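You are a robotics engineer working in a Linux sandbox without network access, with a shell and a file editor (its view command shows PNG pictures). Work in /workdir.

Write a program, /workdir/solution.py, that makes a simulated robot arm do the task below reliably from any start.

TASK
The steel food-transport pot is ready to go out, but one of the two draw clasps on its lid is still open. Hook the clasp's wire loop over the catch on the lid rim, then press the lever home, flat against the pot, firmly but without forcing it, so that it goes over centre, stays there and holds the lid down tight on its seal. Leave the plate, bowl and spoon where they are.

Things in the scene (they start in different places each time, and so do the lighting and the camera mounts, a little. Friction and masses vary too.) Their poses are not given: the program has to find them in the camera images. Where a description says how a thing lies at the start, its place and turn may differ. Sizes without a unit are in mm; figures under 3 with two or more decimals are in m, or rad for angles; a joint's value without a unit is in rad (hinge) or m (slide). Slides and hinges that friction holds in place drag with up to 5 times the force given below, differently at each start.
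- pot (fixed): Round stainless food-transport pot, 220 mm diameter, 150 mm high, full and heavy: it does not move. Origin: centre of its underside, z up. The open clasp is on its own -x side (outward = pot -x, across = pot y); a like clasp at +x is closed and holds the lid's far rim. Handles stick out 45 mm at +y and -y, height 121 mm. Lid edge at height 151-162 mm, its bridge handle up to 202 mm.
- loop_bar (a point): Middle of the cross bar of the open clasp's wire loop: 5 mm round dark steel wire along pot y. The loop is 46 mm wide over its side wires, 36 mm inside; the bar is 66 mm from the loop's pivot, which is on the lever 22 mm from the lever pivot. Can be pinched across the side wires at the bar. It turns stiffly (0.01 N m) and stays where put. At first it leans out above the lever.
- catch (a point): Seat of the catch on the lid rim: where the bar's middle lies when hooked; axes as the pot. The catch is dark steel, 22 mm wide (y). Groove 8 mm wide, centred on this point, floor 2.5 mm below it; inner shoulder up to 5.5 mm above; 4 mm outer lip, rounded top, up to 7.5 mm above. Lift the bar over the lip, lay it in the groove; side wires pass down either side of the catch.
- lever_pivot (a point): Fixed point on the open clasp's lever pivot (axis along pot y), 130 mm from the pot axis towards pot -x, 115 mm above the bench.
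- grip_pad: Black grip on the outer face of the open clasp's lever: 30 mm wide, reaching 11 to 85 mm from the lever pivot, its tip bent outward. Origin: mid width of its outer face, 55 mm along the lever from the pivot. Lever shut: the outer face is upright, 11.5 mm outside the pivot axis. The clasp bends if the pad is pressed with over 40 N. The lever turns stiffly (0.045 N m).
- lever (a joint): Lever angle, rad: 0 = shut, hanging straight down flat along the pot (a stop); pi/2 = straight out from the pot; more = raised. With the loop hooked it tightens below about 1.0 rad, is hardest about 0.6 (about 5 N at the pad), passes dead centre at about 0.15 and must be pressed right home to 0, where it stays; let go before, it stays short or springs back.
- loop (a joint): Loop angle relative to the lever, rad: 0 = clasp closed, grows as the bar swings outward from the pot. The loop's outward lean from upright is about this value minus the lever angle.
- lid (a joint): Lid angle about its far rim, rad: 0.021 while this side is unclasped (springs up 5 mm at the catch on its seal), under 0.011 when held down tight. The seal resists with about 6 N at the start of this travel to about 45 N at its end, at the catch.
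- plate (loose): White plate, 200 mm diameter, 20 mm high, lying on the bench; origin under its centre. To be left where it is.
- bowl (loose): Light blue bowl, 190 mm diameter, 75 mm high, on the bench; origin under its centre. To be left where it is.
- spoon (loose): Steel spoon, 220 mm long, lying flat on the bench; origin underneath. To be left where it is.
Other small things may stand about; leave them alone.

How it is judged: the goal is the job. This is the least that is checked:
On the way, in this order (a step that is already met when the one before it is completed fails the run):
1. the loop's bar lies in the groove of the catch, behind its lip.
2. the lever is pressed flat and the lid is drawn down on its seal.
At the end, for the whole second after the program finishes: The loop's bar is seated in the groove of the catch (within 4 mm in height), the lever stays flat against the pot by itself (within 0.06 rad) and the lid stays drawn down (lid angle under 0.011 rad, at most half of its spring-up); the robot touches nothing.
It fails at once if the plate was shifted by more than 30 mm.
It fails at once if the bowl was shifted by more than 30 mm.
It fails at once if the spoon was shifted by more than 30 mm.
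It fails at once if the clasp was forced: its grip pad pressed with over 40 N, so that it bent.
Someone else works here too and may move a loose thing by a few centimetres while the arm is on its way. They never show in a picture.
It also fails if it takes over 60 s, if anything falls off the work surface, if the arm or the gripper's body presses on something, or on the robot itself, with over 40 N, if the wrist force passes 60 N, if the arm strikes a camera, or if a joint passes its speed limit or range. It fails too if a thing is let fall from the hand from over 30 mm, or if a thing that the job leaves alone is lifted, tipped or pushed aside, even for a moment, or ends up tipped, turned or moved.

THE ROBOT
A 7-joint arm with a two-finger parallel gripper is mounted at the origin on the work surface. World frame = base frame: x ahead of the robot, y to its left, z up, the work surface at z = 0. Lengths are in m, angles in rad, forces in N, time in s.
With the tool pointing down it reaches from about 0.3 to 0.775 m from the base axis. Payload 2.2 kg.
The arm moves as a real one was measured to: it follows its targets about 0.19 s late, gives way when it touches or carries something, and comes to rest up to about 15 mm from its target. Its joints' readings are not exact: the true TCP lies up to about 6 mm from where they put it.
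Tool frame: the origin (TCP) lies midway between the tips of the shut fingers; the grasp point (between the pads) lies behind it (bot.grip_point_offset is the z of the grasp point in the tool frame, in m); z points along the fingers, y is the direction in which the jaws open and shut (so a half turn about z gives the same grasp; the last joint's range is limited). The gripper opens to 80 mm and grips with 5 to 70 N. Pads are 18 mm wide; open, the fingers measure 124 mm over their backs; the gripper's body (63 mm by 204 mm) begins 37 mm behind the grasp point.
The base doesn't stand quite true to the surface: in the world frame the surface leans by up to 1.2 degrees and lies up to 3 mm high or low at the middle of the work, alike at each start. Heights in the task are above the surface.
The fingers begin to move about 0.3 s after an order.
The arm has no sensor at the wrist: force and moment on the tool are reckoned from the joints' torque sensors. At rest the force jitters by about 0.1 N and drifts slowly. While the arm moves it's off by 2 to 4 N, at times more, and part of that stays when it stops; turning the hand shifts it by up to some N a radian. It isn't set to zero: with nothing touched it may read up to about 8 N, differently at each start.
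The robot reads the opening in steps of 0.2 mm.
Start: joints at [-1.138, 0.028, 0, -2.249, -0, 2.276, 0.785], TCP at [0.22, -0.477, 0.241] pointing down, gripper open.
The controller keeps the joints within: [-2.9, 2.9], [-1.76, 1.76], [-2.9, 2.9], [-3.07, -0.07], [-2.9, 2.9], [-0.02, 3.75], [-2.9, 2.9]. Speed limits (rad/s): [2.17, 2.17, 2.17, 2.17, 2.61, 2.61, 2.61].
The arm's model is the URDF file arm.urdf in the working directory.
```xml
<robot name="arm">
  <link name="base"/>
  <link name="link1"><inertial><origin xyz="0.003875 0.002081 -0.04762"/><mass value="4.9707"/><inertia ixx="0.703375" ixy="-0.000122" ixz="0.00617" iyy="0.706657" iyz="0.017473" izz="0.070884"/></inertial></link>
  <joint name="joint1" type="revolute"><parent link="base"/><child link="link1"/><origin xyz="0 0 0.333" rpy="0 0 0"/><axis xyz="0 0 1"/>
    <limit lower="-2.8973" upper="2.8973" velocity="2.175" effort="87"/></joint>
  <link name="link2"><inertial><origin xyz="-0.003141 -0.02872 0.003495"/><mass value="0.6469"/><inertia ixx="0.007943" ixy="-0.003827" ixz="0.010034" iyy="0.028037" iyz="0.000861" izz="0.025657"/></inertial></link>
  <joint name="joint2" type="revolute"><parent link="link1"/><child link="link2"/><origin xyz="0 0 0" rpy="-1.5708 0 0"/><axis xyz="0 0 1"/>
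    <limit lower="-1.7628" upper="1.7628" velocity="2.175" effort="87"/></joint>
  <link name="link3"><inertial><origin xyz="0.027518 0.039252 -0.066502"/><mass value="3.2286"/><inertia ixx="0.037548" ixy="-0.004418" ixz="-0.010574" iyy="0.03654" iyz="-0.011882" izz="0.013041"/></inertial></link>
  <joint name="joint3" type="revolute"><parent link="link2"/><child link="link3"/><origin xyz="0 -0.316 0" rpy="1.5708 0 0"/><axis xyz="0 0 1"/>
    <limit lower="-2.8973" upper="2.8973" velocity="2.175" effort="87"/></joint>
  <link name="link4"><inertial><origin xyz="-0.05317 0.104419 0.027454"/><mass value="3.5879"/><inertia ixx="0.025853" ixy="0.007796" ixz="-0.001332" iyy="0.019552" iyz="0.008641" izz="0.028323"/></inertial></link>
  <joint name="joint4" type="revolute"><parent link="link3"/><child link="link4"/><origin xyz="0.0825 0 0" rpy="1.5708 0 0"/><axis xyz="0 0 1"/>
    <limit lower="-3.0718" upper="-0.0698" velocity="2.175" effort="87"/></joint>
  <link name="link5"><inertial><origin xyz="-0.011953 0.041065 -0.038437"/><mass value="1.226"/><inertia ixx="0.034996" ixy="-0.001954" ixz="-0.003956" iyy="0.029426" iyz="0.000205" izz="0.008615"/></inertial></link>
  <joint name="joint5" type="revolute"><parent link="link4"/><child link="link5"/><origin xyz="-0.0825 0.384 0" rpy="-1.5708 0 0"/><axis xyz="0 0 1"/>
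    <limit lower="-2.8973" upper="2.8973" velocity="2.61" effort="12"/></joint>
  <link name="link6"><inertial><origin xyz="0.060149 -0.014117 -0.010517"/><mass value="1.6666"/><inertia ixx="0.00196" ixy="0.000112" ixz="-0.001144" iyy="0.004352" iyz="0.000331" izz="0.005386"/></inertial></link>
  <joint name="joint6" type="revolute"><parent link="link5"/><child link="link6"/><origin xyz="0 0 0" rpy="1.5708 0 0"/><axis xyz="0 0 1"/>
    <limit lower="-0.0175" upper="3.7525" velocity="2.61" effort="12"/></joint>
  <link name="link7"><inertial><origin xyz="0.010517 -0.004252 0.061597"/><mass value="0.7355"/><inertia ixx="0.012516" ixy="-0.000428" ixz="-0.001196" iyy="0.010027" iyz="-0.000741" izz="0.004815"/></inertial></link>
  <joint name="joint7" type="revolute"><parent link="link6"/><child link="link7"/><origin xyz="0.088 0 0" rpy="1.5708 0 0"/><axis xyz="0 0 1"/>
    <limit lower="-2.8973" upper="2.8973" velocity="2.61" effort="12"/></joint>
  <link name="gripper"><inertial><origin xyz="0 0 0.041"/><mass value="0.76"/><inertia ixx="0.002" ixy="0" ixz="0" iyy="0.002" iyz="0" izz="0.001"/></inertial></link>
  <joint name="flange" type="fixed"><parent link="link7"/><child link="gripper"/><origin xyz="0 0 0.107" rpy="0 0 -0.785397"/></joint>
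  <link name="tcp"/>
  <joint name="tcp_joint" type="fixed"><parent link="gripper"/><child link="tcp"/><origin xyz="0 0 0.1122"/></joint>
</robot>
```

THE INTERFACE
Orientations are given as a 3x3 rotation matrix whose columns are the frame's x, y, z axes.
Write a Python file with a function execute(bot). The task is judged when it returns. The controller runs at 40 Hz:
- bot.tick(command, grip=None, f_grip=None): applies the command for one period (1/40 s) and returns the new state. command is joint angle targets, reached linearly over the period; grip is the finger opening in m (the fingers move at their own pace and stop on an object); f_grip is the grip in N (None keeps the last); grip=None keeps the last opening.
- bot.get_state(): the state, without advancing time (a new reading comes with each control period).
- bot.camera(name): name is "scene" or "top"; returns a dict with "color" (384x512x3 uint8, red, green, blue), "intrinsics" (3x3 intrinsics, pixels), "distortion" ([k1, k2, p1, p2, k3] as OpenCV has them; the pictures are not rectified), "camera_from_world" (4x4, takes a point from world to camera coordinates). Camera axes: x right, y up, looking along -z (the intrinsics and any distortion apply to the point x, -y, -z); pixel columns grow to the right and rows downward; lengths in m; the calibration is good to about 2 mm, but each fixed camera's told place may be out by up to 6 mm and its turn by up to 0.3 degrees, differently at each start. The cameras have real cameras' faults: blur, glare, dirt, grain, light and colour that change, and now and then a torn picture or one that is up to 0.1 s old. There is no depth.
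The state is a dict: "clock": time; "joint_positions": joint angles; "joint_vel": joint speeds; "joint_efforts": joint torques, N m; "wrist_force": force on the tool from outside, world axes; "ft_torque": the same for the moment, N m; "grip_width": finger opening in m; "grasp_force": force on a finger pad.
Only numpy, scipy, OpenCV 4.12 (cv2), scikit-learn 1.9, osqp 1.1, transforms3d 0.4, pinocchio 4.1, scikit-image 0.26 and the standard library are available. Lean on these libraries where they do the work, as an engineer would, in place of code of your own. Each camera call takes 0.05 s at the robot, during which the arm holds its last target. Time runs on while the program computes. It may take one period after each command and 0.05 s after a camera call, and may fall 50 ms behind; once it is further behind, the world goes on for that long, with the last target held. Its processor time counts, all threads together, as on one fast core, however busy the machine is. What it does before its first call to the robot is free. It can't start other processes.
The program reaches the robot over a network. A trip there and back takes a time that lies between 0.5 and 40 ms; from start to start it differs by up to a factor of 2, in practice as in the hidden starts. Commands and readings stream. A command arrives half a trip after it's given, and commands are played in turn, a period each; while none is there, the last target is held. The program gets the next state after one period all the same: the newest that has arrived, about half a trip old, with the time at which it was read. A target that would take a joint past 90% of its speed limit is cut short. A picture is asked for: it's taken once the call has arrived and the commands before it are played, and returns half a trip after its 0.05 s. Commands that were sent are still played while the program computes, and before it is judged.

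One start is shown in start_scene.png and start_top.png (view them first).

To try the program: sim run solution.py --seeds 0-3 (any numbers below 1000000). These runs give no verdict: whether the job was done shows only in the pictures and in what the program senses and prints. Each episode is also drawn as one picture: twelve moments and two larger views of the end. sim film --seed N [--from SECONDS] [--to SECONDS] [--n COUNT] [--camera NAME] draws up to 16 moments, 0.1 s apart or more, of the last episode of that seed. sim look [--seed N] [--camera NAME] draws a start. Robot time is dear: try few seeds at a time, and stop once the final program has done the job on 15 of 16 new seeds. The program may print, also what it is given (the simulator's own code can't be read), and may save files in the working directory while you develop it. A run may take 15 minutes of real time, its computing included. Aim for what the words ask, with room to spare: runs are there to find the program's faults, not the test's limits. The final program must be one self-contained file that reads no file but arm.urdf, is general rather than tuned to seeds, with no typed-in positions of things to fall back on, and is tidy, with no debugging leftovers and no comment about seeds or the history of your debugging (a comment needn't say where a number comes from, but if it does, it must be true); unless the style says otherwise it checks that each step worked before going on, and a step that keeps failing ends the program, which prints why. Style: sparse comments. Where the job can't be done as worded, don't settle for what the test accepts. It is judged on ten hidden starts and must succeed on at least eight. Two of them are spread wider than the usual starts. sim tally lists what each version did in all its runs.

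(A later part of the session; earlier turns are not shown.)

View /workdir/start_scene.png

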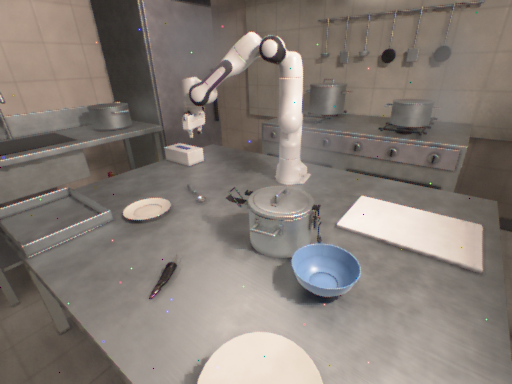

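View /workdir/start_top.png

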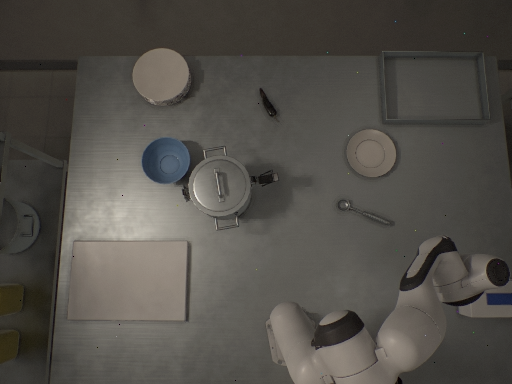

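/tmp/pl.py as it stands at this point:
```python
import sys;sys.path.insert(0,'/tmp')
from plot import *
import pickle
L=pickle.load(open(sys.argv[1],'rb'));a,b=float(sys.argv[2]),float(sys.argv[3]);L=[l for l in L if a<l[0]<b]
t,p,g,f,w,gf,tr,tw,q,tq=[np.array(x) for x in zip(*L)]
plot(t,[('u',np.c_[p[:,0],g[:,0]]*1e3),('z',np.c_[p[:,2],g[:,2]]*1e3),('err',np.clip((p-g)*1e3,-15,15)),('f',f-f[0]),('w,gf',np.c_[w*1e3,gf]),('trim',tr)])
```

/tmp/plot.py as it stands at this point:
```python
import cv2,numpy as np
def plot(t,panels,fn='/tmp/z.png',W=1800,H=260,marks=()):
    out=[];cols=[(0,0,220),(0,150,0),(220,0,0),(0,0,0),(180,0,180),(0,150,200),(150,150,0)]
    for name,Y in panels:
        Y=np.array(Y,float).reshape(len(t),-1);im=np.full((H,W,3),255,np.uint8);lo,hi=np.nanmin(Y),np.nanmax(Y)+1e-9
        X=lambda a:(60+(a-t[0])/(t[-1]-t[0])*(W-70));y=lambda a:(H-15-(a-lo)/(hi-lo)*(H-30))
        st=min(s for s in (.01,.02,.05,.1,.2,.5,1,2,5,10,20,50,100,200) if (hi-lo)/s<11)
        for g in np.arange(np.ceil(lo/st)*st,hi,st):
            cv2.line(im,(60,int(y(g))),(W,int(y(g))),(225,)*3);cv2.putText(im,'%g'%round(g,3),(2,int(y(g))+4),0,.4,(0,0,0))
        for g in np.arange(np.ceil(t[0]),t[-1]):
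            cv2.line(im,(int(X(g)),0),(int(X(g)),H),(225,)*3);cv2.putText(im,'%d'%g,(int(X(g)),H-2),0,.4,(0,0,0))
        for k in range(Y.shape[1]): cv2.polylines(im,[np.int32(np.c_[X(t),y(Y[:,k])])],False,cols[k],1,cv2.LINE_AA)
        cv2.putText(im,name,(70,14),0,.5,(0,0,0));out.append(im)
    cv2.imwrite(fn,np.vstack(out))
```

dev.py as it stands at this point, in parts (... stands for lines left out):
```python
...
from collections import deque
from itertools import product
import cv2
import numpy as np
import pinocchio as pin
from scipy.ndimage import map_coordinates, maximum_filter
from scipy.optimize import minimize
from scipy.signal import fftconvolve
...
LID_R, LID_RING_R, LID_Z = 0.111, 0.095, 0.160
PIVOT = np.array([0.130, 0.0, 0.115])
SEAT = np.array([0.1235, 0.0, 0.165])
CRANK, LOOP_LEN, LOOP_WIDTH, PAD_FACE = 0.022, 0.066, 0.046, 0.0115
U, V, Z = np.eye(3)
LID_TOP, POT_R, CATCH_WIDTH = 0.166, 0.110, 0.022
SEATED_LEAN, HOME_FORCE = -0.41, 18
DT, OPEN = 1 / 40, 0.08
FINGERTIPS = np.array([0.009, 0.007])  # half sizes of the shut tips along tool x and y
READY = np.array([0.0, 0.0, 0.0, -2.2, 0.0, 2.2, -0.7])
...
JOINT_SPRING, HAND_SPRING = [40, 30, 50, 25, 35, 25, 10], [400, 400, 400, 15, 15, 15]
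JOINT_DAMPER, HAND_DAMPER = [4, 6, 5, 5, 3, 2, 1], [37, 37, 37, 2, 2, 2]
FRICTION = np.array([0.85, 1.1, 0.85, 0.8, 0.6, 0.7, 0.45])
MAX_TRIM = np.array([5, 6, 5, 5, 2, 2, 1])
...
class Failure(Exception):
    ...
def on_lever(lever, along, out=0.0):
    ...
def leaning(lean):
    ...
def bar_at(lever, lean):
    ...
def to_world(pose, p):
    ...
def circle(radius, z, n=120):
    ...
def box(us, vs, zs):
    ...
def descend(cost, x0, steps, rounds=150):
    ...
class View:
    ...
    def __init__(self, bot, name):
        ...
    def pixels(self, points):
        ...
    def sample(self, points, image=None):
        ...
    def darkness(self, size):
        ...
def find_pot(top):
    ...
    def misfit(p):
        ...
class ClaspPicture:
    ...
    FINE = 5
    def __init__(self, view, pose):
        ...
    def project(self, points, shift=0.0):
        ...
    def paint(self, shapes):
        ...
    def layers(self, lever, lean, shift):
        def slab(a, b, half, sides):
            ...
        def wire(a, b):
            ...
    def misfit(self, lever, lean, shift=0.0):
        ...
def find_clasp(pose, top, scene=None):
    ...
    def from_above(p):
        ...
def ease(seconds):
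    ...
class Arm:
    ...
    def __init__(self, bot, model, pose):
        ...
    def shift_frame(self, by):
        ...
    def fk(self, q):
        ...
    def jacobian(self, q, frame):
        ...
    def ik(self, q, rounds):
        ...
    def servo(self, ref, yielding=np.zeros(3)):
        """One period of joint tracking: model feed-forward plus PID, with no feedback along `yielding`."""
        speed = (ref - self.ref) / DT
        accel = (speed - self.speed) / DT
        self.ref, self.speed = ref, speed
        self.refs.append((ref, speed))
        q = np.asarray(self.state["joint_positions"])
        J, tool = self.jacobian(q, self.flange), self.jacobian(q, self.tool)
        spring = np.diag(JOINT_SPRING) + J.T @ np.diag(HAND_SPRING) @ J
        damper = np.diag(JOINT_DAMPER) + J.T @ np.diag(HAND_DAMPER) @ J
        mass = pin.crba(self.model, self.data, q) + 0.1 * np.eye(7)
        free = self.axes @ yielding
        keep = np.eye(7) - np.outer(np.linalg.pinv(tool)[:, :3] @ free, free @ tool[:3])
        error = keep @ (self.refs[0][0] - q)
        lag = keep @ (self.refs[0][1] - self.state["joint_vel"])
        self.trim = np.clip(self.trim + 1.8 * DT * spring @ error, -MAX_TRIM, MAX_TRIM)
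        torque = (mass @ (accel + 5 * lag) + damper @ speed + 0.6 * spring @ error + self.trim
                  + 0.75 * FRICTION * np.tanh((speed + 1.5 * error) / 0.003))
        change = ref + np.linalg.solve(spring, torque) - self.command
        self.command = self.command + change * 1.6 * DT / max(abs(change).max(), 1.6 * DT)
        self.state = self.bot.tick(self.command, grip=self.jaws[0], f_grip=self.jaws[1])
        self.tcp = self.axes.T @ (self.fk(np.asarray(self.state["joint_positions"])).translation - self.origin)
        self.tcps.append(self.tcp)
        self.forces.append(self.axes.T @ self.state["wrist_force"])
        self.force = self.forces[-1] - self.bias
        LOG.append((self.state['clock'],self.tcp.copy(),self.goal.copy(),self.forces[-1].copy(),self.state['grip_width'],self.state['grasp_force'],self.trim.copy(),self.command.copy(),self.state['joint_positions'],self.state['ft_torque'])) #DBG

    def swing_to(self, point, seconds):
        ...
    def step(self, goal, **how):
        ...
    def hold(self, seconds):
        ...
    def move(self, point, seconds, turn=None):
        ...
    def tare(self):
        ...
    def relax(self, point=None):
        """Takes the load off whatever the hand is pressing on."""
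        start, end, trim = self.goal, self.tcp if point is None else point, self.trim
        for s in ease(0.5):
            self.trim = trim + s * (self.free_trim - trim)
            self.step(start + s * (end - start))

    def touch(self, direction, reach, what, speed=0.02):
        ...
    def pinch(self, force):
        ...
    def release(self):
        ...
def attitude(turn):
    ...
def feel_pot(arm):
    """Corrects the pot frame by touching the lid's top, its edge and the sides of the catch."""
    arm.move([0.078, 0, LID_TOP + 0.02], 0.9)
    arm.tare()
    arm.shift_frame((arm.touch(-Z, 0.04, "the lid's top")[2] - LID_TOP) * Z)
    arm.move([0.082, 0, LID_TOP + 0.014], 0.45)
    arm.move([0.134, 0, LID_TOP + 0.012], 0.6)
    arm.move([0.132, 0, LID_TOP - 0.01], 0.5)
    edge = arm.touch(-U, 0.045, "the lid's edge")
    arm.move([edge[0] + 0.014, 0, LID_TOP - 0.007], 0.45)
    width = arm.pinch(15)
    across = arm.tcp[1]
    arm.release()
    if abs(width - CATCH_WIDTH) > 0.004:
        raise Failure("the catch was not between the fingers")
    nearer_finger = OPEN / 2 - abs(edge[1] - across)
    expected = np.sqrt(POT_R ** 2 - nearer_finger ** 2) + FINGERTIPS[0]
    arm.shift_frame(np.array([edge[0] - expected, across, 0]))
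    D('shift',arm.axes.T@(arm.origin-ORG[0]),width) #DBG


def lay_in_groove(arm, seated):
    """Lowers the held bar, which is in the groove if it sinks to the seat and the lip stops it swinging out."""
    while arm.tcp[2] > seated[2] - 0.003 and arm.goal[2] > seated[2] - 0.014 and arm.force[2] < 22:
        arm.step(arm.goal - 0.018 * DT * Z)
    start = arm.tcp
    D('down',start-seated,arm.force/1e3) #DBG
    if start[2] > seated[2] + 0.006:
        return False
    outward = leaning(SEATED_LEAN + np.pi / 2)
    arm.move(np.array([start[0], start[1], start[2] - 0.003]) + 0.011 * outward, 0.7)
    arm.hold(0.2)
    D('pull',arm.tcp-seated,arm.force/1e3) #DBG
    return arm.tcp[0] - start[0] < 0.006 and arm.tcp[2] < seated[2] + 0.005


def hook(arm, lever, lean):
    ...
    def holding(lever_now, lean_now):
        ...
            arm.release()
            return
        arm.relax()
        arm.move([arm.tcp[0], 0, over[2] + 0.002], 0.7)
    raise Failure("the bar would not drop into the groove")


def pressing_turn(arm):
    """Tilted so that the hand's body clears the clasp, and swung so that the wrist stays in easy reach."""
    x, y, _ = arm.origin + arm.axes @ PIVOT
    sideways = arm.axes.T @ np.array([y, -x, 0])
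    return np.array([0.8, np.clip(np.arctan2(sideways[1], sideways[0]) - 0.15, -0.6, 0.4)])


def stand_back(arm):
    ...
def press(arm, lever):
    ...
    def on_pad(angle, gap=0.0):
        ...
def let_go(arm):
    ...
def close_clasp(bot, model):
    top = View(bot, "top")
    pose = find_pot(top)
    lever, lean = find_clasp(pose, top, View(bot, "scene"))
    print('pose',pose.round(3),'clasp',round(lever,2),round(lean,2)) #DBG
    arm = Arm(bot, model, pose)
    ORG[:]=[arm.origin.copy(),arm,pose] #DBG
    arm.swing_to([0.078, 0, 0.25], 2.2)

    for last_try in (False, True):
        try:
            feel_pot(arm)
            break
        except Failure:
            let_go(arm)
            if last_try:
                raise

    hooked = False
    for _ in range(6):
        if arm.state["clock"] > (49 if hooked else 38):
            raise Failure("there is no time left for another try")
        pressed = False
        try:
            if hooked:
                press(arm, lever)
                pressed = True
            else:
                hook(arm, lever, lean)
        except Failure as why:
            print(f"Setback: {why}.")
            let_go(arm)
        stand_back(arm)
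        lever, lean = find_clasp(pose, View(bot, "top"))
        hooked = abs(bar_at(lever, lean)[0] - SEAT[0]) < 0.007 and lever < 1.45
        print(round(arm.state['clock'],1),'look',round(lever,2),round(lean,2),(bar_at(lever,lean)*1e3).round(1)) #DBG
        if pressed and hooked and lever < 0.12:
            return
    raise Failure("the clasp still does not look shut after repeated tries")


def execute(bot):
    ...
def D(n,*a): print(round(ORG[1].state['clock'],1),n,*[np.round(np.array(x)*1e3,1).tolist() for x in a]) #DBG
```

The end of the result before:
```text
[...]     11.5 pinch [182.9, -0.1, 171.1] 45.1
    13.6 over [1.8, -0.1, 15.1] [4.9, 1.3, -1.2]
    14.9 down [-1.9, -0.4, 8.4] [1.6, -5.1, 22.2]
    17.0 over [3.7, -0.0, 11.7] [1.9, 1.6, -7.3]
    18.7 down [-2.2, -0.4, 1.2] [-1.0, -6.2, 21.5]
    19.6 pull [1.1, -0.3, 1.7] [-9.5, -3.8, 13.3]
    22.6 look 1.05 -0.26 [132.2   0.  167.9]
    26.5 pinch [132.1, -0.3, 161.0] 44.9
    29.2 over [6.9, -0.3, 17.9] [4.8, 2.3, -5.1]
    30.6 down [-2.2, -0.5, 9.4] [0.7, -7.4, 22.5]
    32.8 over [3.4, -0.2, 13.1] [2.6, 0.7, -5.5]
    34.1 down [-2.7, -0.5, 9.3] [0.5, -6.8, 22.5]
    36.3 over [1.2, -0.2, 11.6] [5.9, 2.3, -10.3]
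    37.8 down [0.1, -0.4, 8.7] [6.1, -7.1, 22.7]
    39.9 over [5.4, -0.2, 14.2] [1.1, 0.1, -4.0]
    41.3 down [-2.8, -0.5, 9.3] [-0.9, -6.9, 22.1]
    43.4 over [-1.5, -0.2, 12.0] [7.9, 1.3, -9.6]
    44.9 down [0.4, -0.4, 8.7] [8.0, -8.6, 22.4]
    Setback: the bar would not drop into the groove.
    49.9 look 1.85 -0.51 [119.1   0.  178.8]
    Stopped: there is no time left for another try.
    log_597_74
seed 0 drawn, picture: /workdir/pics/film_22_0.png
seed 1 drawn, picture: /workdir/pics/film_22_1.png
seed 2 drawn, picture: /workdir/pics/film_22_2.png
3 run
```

```bash
cd /workdir; python /tmp/pl.py data/log_601_139.pkl 11 34; cp /tmp/z.png /tmp/a.png; python /tmp/pl.py data/log_561_148.pkl 3 22;  cp /tmp/z.png /tmp/b.png; cat > /tmp/sh.py <<'E'
import cv2,pickle,numpy as np,sys
exec(open('/workdir/dev.py').read())
T=[]
for fn in sys.argv[1:]:
    pose,S=pickle.load(open(fn,'rb'));row=[]
    for n,sh in S:
        if n!='top':continue
        V_=View.__new__(View);V_.cal=sh[0];u,v=V_.pixels(to_world(pose,np.array([.16,0,.13]))).astype(int)
        im=np.median([s['color'] for s in sh],0)[v-20:v+20,u-25:u+35,::-1];im=np.clip(im/np.median(im)*140,0,255).astype(np.uint8)
        row.append(cv2.resize(im,None,fx=Z_,fy=Z_,interpolation=cv2.INTER_CUBIC) if (Z_:=(8 if len(sys.argv)<6 else 5)) else 0)
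    row=(row+[row[0]*0]*3)[:3] if len(row)<=3 else [row[0]]+row[-2:];T.append(cv2.hconcat(row))
if len(T)>4:
    T+=[T[0]*0]*(len(T)%2);T=[cv2.hconcat(T[i:i+2]) for i in range(0,len(T),2)]
cv2.imwrite('/tmp/z.png',cv2.vconcat(T))
E
python /tmp/sh.py data/shots_*
```

View /tmp/a.png

View /tmp/b.png

View /tmp/z.png

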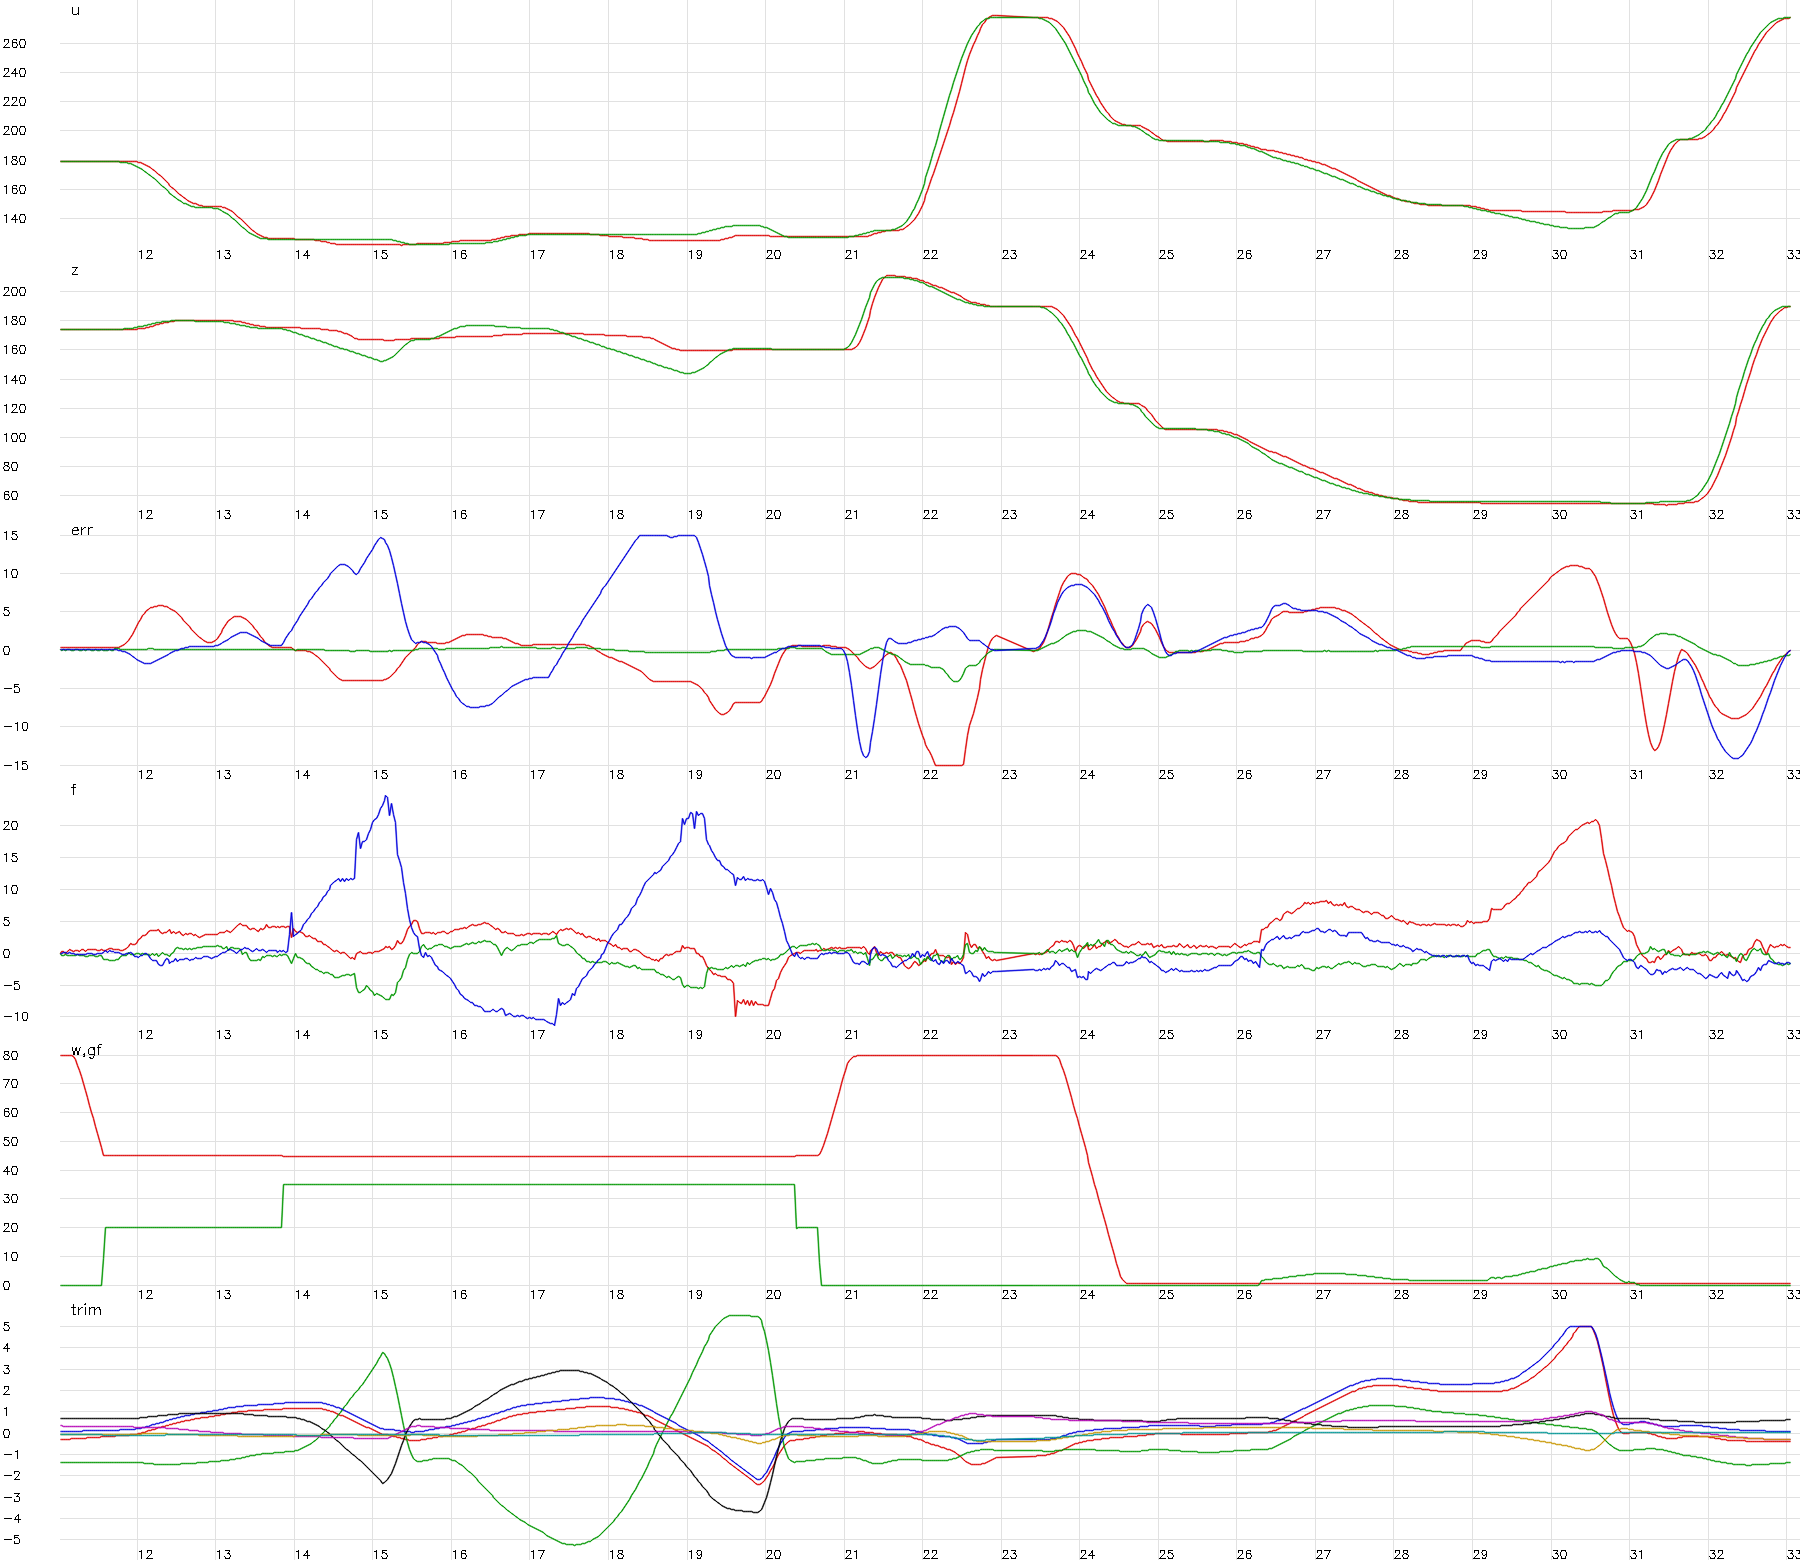

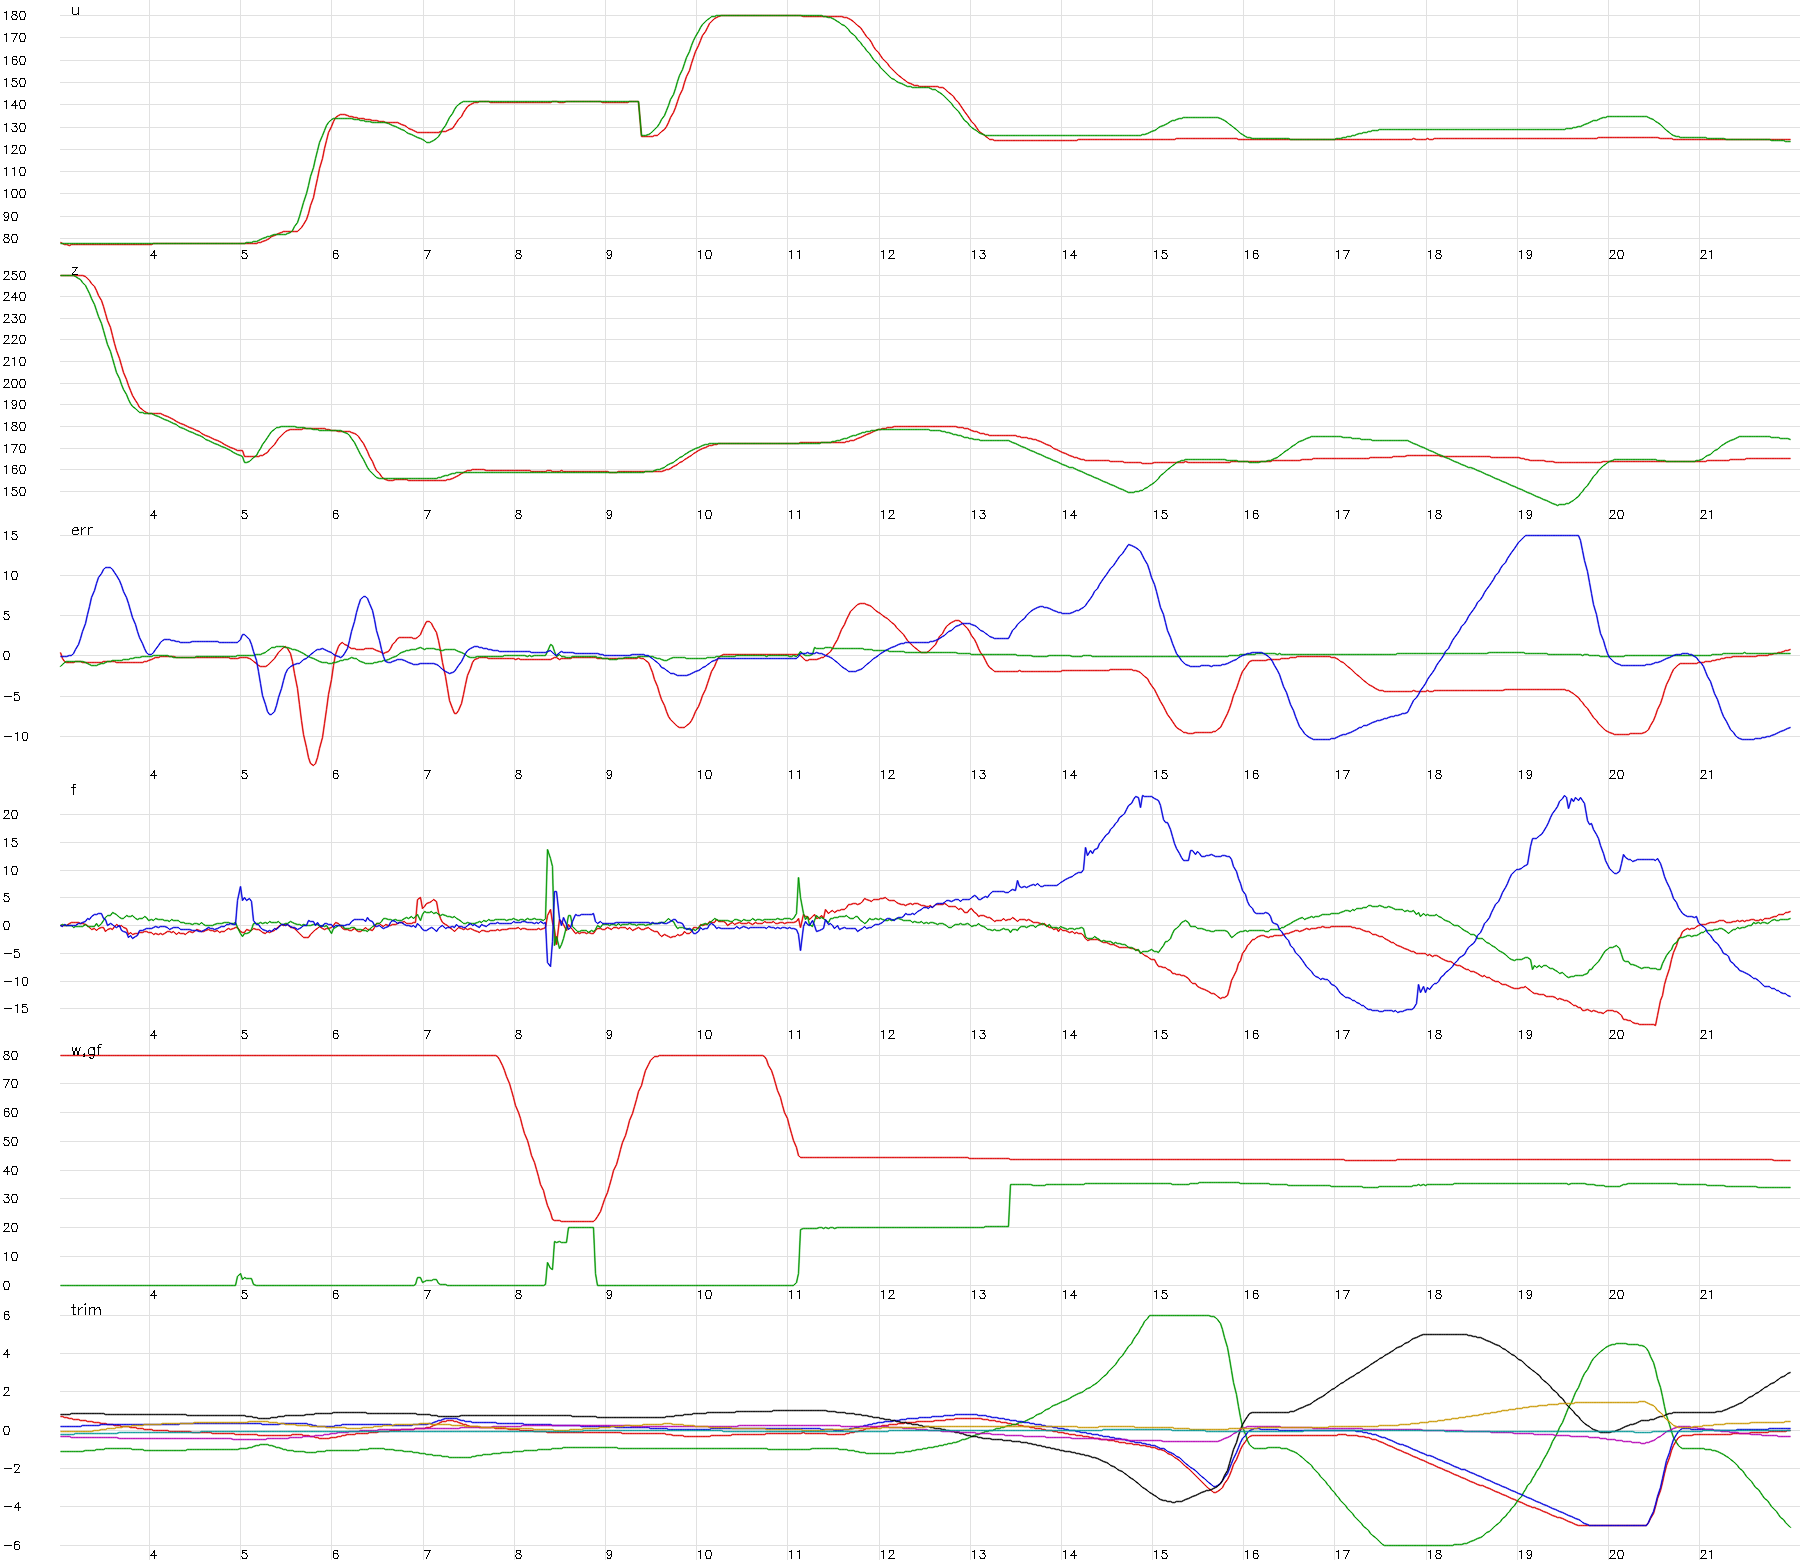

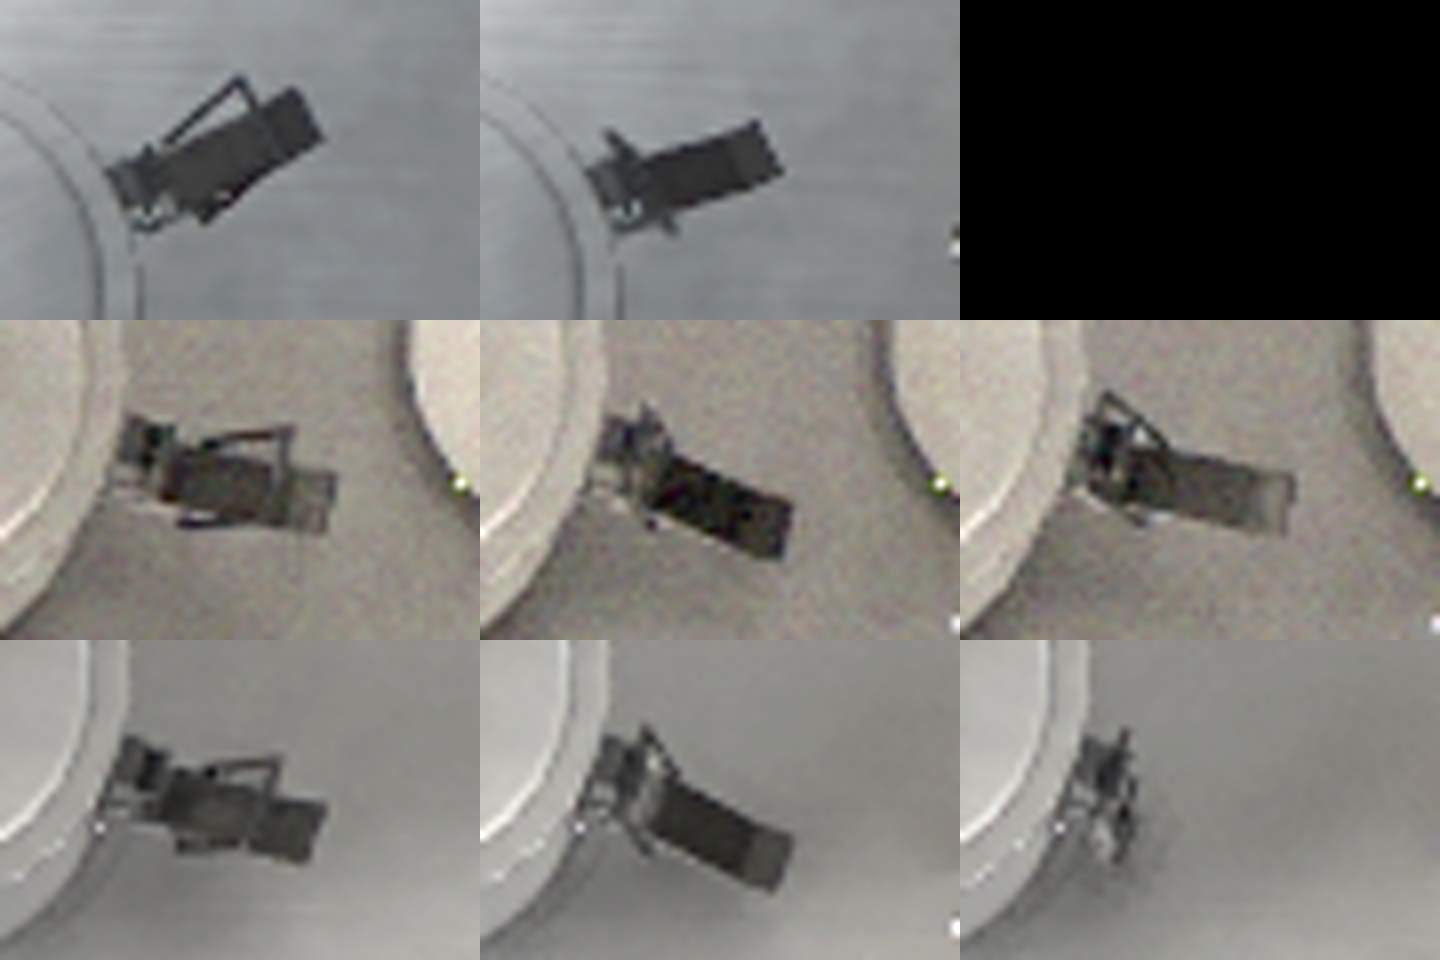

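```bash
cd /workdir; cat > /tmp/ov.py <<'E'
import pickle,sys
exec(open('/workdir/dev.py').read())
class B:
    def __init__(s,sh): s.it=iter(sh*2)
    def camera(s,n): return next(s.it)
T=[]
for fn in sys.argv[1:]:
    pose,S=pickle.load(open(fn,'rb'))
    for n,sh in [S[0]]+S[2:]:
        top=View(B(sh),'top');lv,ln=find_clasp(pose,top);P=ClaspPicture(top,pose)
        x,f=descend(lambda p:P.misfit(p[0],p[1],p[2:]),[lv,ln,0,0],[.05,.05,.3,.3]);P.misfit(x[0],x[1],x[2:])
        print(fn,round(lv,2),round(ln,2),x.round(2),round(f,1),(bar_at(*x[:2])*1e3).round(1))
        o=np.zeros(P.outside.shape);m=o.copy();o[P.outside]=P.seen;m[P.outside]=P.model
        c=np.zeros((44,50,3),np.uint8);im=np.clip(np.dstack([m,o,m])*230,0,255).astype(np.uint8)[:44,:50];c[:im.shape[0],:im.shape[1]]=im
        T.append(cv2.resize(c,None,fx=9,fy=9,interpolation=cv2.INTER_CUBIC))
T+=[T[0]*0]*(-len(T)%4)
cv2.imwrite('/tmp/z.png',cv2.vconcat([cv2.hconcat(T[i:i+4]) for i in range(0,len(T),4)]))
E
python /tmp/ov.py data/shots_*
```

View /tmp/z.png

```text
data/shots_561_148.pkl 1.81 0.45 [ 1.82  0.44  0.1  -0.13] 9.7 [179.7   0.  180. ]
data/shots_561_148.pkl 1.02 -0.28 [ 1.07 -0.27 -1.41  0.3 ] 4.2 [132.    0.  168.2]
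data/shots_597_74.pkl 1.8 0.49 [1.79 0.48 0.59 0.02] 23.5 [181.8   0.  178.5]
data/shots_597_74.pkl 1.05 -0.26 [ 1.05 -0.27 -0.26 -0.12] 21.8 [131.8   0.  167.7]
data/shots_597_74.pkl 1.85 -0.51 [ 1.86 -0.5   0.21  0.01] 32.6 [119.7   0.  179.2]
data/shots_601_139.pkl 1.86 0.44 [ 1.86  0.44  0.23 -0.01] 17.5 [178.9   0.  181.2]
data/shots_601_139.pkl 1.03 -0.32 [ 1.02 -0.31 -0.05 -0.08] 13.0 [128.9   0.  166.5]
data/shots_601_139.pkl 0.07 -0.05 [ 0.05 -0.06  0.02 -0.09] 52.6 [127.5   0.  158.9]
```

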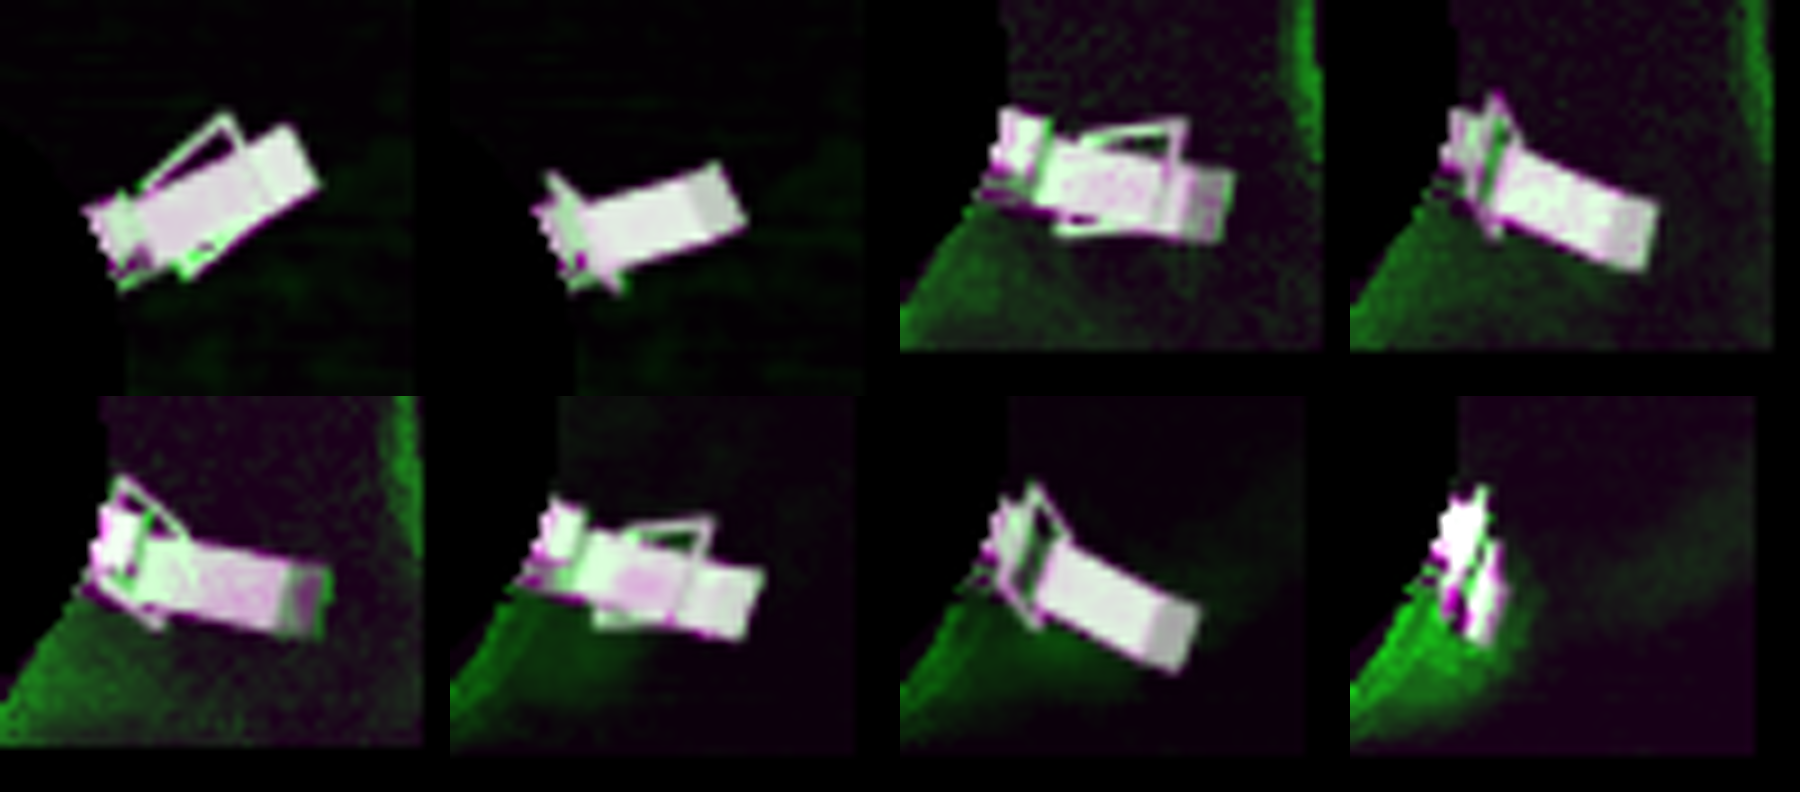

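```bash
cd /workdir; python - <<'E'
v=open('dev.py').read()
a=v.index('def lay_in_groove');b=v.index('def pressing_turn')
v=v[:a]+'''def drive_loop(arm, u, z, lean):
    """Raises or lowers the held bar to a height, or until it stops. The load that turns the stiff lever
    is put along the loop, so that it does not swing the bar."""
    sign, height = np.sign(z - arm.tcp[2]), arm.tcp[2]
    while sign * (z - arm.tcp[2]) > 0 and sign * (height - z) < 0.02 and abs(arm.force @ leaning(lean)) < 22:
        height += sign * 0.022 * DT
        arm.step([u + np.tan(lean) * (height - arm.tcp[2]), 0, height])
    reached = arm.tcp
    D('drive',reached,arm.force/1e3) #DBG
    arm.relax()
    return reached


def swings_out(arm, distance):
    """Whether the held bar follows a light outward pull by the given distance."""
    start = arm.tcp
    for _ in range(60):
        arm.step(arm.goal + 0.012 * DT * leaning(SEATED_LEAN + np.pi / 2))
        if arm.tcp[0] - start[0] > distance or arm.force[0] < -9:
            break
    moved = arm.tcp - start
    D('pull',moved,arm.force/1e3) #DBG
    return moved[0] > distance


def lay_in_groove(arm, seated):
    """Lowers the bar, and edges it outward off the shoulder until it sinks and the lip holds it."""
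    u = seated[0]
    for _ in range(4):
        sunk = drive_loop(arm, u, seated[2] - 0.003, SEATED_LEAN)[2] < seated[2] + 0.0055
        if not swings_out(arm, 0.006 if sunk else 0.003):
            held = arm.tcp[2] < seated[2] + 0.0065
            arm.relax(arm.tcp - 0.001 * U)
            return held
        arm.relax()
        if sunk:
            break
        u = arm.tcp[0]
    return False


def hook(arm, lever, lean):
    """Pinches the loop at its bar, swings it over the lip and lays it in the groove."""
    def holding(lever_now, lean_now):
        # The loop turns in the pads about a point a little below the bar.
        return bar_at(lever_now, lean_now) - 0.003 * (leaning(lean_now) - leaning(lean)) - 0.0095 * Z

    arm.jaws = (OPEN, 20)
    if arm.turn.any():
        arm.move(holding(lever, lean) + 0.045 * Z, 1.5, turn=(0, 0))
    arm.move(holding(lever, lean), 0.9)
    arm.hold(0.15)
    arm.tare()
    if abs(arm.pinch(20) - LOOP_WIDTH) > 0.004:
        raise Failure("the loop was not between the fingers")
    D('pinch',arm.tcp,arm.state['grip_width']) #DBG
    raised, upright = max(lever, 1.8), -0.08
    if lean > SEATED_LEAN + 0.2:
        for s in ease(1.2 + 0.8 * (raised - lever)):
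            arm.step(holding(lever + s * (raised - lever), lean + s * (upright - lean)))
        arm.hold(0.1)
    else:
        upright = lean
    over = holding(raised, SEATED_LEAN)
    seated = over + SEAT - bar_at(raised, SEATED_LEAN)
    D('seated',seated,arm.tcp-holding(raised,upright)) #DBG
    for inward in (0.0, 0.006):
        clear = holding(1.75, upright)[2]
        if arm.tcp[2] < clear - 0.001 and drive_loop(arm, arm.tcp[0], clear, upright)[2] < clear - 0.003:
            raise Failure("the bar could not be lifted above the lip")
        start = np.array([arm.goal[0], 0, arm.goal[2]])
        end = np.array([seated[0] - inward, 0, over[2]])
        for s in ease(0.9):
            arm.step(start + s * (end - start) + 0.004 * s * (1 - s) * Z)
        arm.jaws = (0.0, 30)
        arm.hold(0.1)
        arm.relax(np.array([end[0], 0, arm.tcp[2]]))
        D('over',arm.tcp-seated,arm.force/1e3) #DBG
        if lay_in_groove(arm, seated - inward * U):
            D('in',arm.tcp-seated,arm.force/1e3,arm.state['grip_width']) #DBG
            arm.release()
            return
        upright = SEATED_LEAN
    raise Failure("the bar would not drop into the groove")


'''+v[b:]
v=v.replace('''        torque = (mass @ (accel + 5 * lag) + damper @ speed + 0.6 * spring @ error + self.trim
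''','''        speed, accel = keep @ speed, keep @ accel
        torque = (mass @ (accel + 5 * lag) + damper @ speed + 0.6 * spring @ error + self.trim
''')
v=v.replace("hooked = abs(bar_at(lever, lean)[0] - SEAT[0]) < 0.007 and lever < 1.45","hooked = -0.005 < bar_at(lever, lean)[0] - SEAT[0] < 0.013 and lever < 1.35")
v=v.replace("for s in ease(0.5):\n            self.trim","for s in ease(0.4):\n            self.trim")
v=v.replace('''    arm.move([0.134, 0, LID_TOP + 0.012], 0.6)
    arm.move([0.132, 0, LID_TOP - 0.01], 0.5)
    edge = arm.touch(-U, 0.045,''','''    arm.move([0.141, 0, LID_TOP + 0.012], 0.65)
    arm.move([0.139, 0, LID_TOP - 0.01], 0.5)
    edge = arm.touch(-U, 0.055,''')
open('dev.py','w').write(v)
E
rm data/shots_* data/log_*; sim run dev.py --seeds 1-4
```

```text
seed 1: ran (48.79 s, 0.96 s of it while the program computed)
  peaks (forces smoothed over 0.04 s; joint_speed as a share of its limit): {'wrist_N': 25.97, 'joint_speed': 0.61}
  printed:
    pose [0.561 0.148 5.14 ] clasp 1.79 0.45
    10.0 shift [14.9, 2.4, 2.9] 22.5
    11.9 pinch [180.0, 0.8, 170.1] 44.9
    13.2 seated [126.0, 0.0, 155.5] [0.3, 0.5, 1.6]
    14.6 over [-1.4, 0.2, 17.5] [-0.4, -1.9, 1.5]
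    16.1 drive [134.3, 0.2, 156.5] [0.6, -8.2, 24.3]
    17.5 pull [6.1, 0.2, -0.2] [-3.9, -0.0, -7.1]
    18.9 drive [134.1, 0.6, 158.0] [4.5, 1.9, -22.4]
    Setback: the bar could not be lifted above the lip.
    23.0 look 0.3 0.01 [136.8   0.  160. ]
    26.9 pinch [136.4, -0.1, 151.0] 45.1
    29.4 seated [124.7, 0.0, 155.7] [5.1, 0.5, -0.8]
    30.8 over [3.5, -0.0, 19.6] [4.0, 1.6, -4.4]
    32.4 drive [127.9, -0.1, 154.9] [-5.5, -8.3, 22.7]
    33.7 pull [0.5, -0.0, 0.3] [-9.5, -2.9, -2.9]
    34.1 in [3.5, 0.0, -0.1] [-1.8, -3.2, 0.2] 44.9
    36.7 look 0.95 -0.27 [130.5   0.  165.8]
    44.5 home [-5.4, 0.1, -1.7] [18.7, -0.1, -2.5] [0.8, -0.5]
    47.0 look -0.08 -0.04 [125.4   0.  159. ]
    The clasp is hooked and its lever is home.
    log_561_148
seed 2: ran (32.23 s, 0.69 s of it while the program computed)
  peaks (forces smoothed over 0.04 s; joint_speed as a share of its limit): {'wrist_N': 23.12, 'joint_speed': 0.56}
  printed:
    pose [0.597 0.074 4.437] clasp 1.8 0.49
    10.0 shift [9.0, 0.1, 3.0] 22.2
    11.9 pinch [182.8, -0.1, 168.5] 45.1
    13.2 seated [126.1, 0.0, 155.4] [1.4, -0.2, -0.7]
    14.6 over [2.2, -0.1, 14.9] [4.0, 0.5, -1.0]
    15.9 drive [127.8, -0.4, 156.2] [-3.9, -7.0, 22.6]
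    17.3 pull [2.9, 0.1, 0.8] [-9.1, 2.0, -3.4]
    17.7 in [4.3, -0.4, 2.2] [-1.9, 0.7, -1.0] 44.9
    20.3 look 1.03 -0.25 [132.2   0.  167.6]
    27.9 home [-6.7, 0.0, -1.6] [18.5, -6.6, 2.3] [0.8, 0.0]
    30.4 look 0.08 -0.05 [128.2   0.  159. ]
    The clasp is hooked and its lever is home.
    log_597_74
seed 3: ran (42.0 s, 0.94 s of it while the program computed)
  peaks (forces smoothed over 0.04 s; joint_speed as a share of its limit): {'wrist_N': 22.52, 'joint_speed': 0.5}
  printed:
    pose [0.466 0.199 4.856] clasp 1.52 0.58
    10.7 shift [0.6, 2.7, 3.4] 22.2
    12.5 pinch [188.9, -0.2, 158.9] 45.3
    14.1 seated [126.3, 0.0, 155.3] [1.1, -0.1, -5.2]
    14.5 drive [149.2, -0.2, 175.1] [2.5, 2.2, -9.5]
    16.3 over [-0.1, 0.1, 17.0] [3.9, 0.5, 3.7]
    17.6 drive [128.1, -0.1, 155.3] [-4.8, -5.4, 22.4]
    19.1 pull [3.1, 0.1, 1.0] [-9.3, 3.8, -3.1]
    19.5 in [4.4, -0.1, 1.3] [-0.8, 2.5, 1.4] 45.1
    22.1 look 1.06 -0.16 [138.5   0.  169.4]
    Setback: the loop was not between the fingers.
    30.0 look 1.09 -0.31 [129.6   0.  167.8]
    37.7 home [-4.4, 0.5, -1.0] [19.3, -1.7, 3.1] [0.8, -0.2]
    40.2 look 0.11 -0.43 [104.7   0.  153. ]
    Stopped: there is no time left for another try.
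    log_465_199
seed 4: ran (32.24 s, 0.77 s of it while the program computed)
  peaks (forces smoothed over 0.04 s; joint_speed as a share of its limit): {'wrist_N': 25.26, 'joint_speed': 0.61}
  printed:
    pose [0.504 0.144 4.425] clasp 1.76 0.35
    10.6 shift [2.5, 7.5, 3.3] 22.2
    12.4 pinch [174.7, 0.3, 171.9] 45.1
    13.8 seated [125.7, 0.0, 155.6] [1.5, 0.2, -0.2]
    15.2 over [1.4, 0.1, 15.5] [4.1, 2.7, -0.9]
    16.4 drive [128.1, -0.1, 156.7] [-0.9, -6.8, 24.1]
    17.7 pull [0.8, 0.1, 0.1] [-9.1, 4.2, -4.8]
    18.1 in [2.8, -0.1, 1.8] [0.4, -0.4, 1.2] 44.9
    20.7 look 0.98 -0.29 [129.6   0.  166. ]
    27.9 home [-2.1, 0.6, -0.9] [19.5, -7.3, 10.3] [0.8, 0.2]
    30.4 look 0.02 0.0 [130.8   0.  159. ]
    The clasp is hooked and its lever is home.
    log_504_143
seed 1 drawn, picture: /workdir/pics/film_26_1.png
seed 2 drawn, picture: /workdir/pics/film_26_2.png
seed 3 drawn, picture: /workdir/pics/film_26_3.png
seed 4 drawn, picture: /workdir/pics/film_26_4.png
4 run
```

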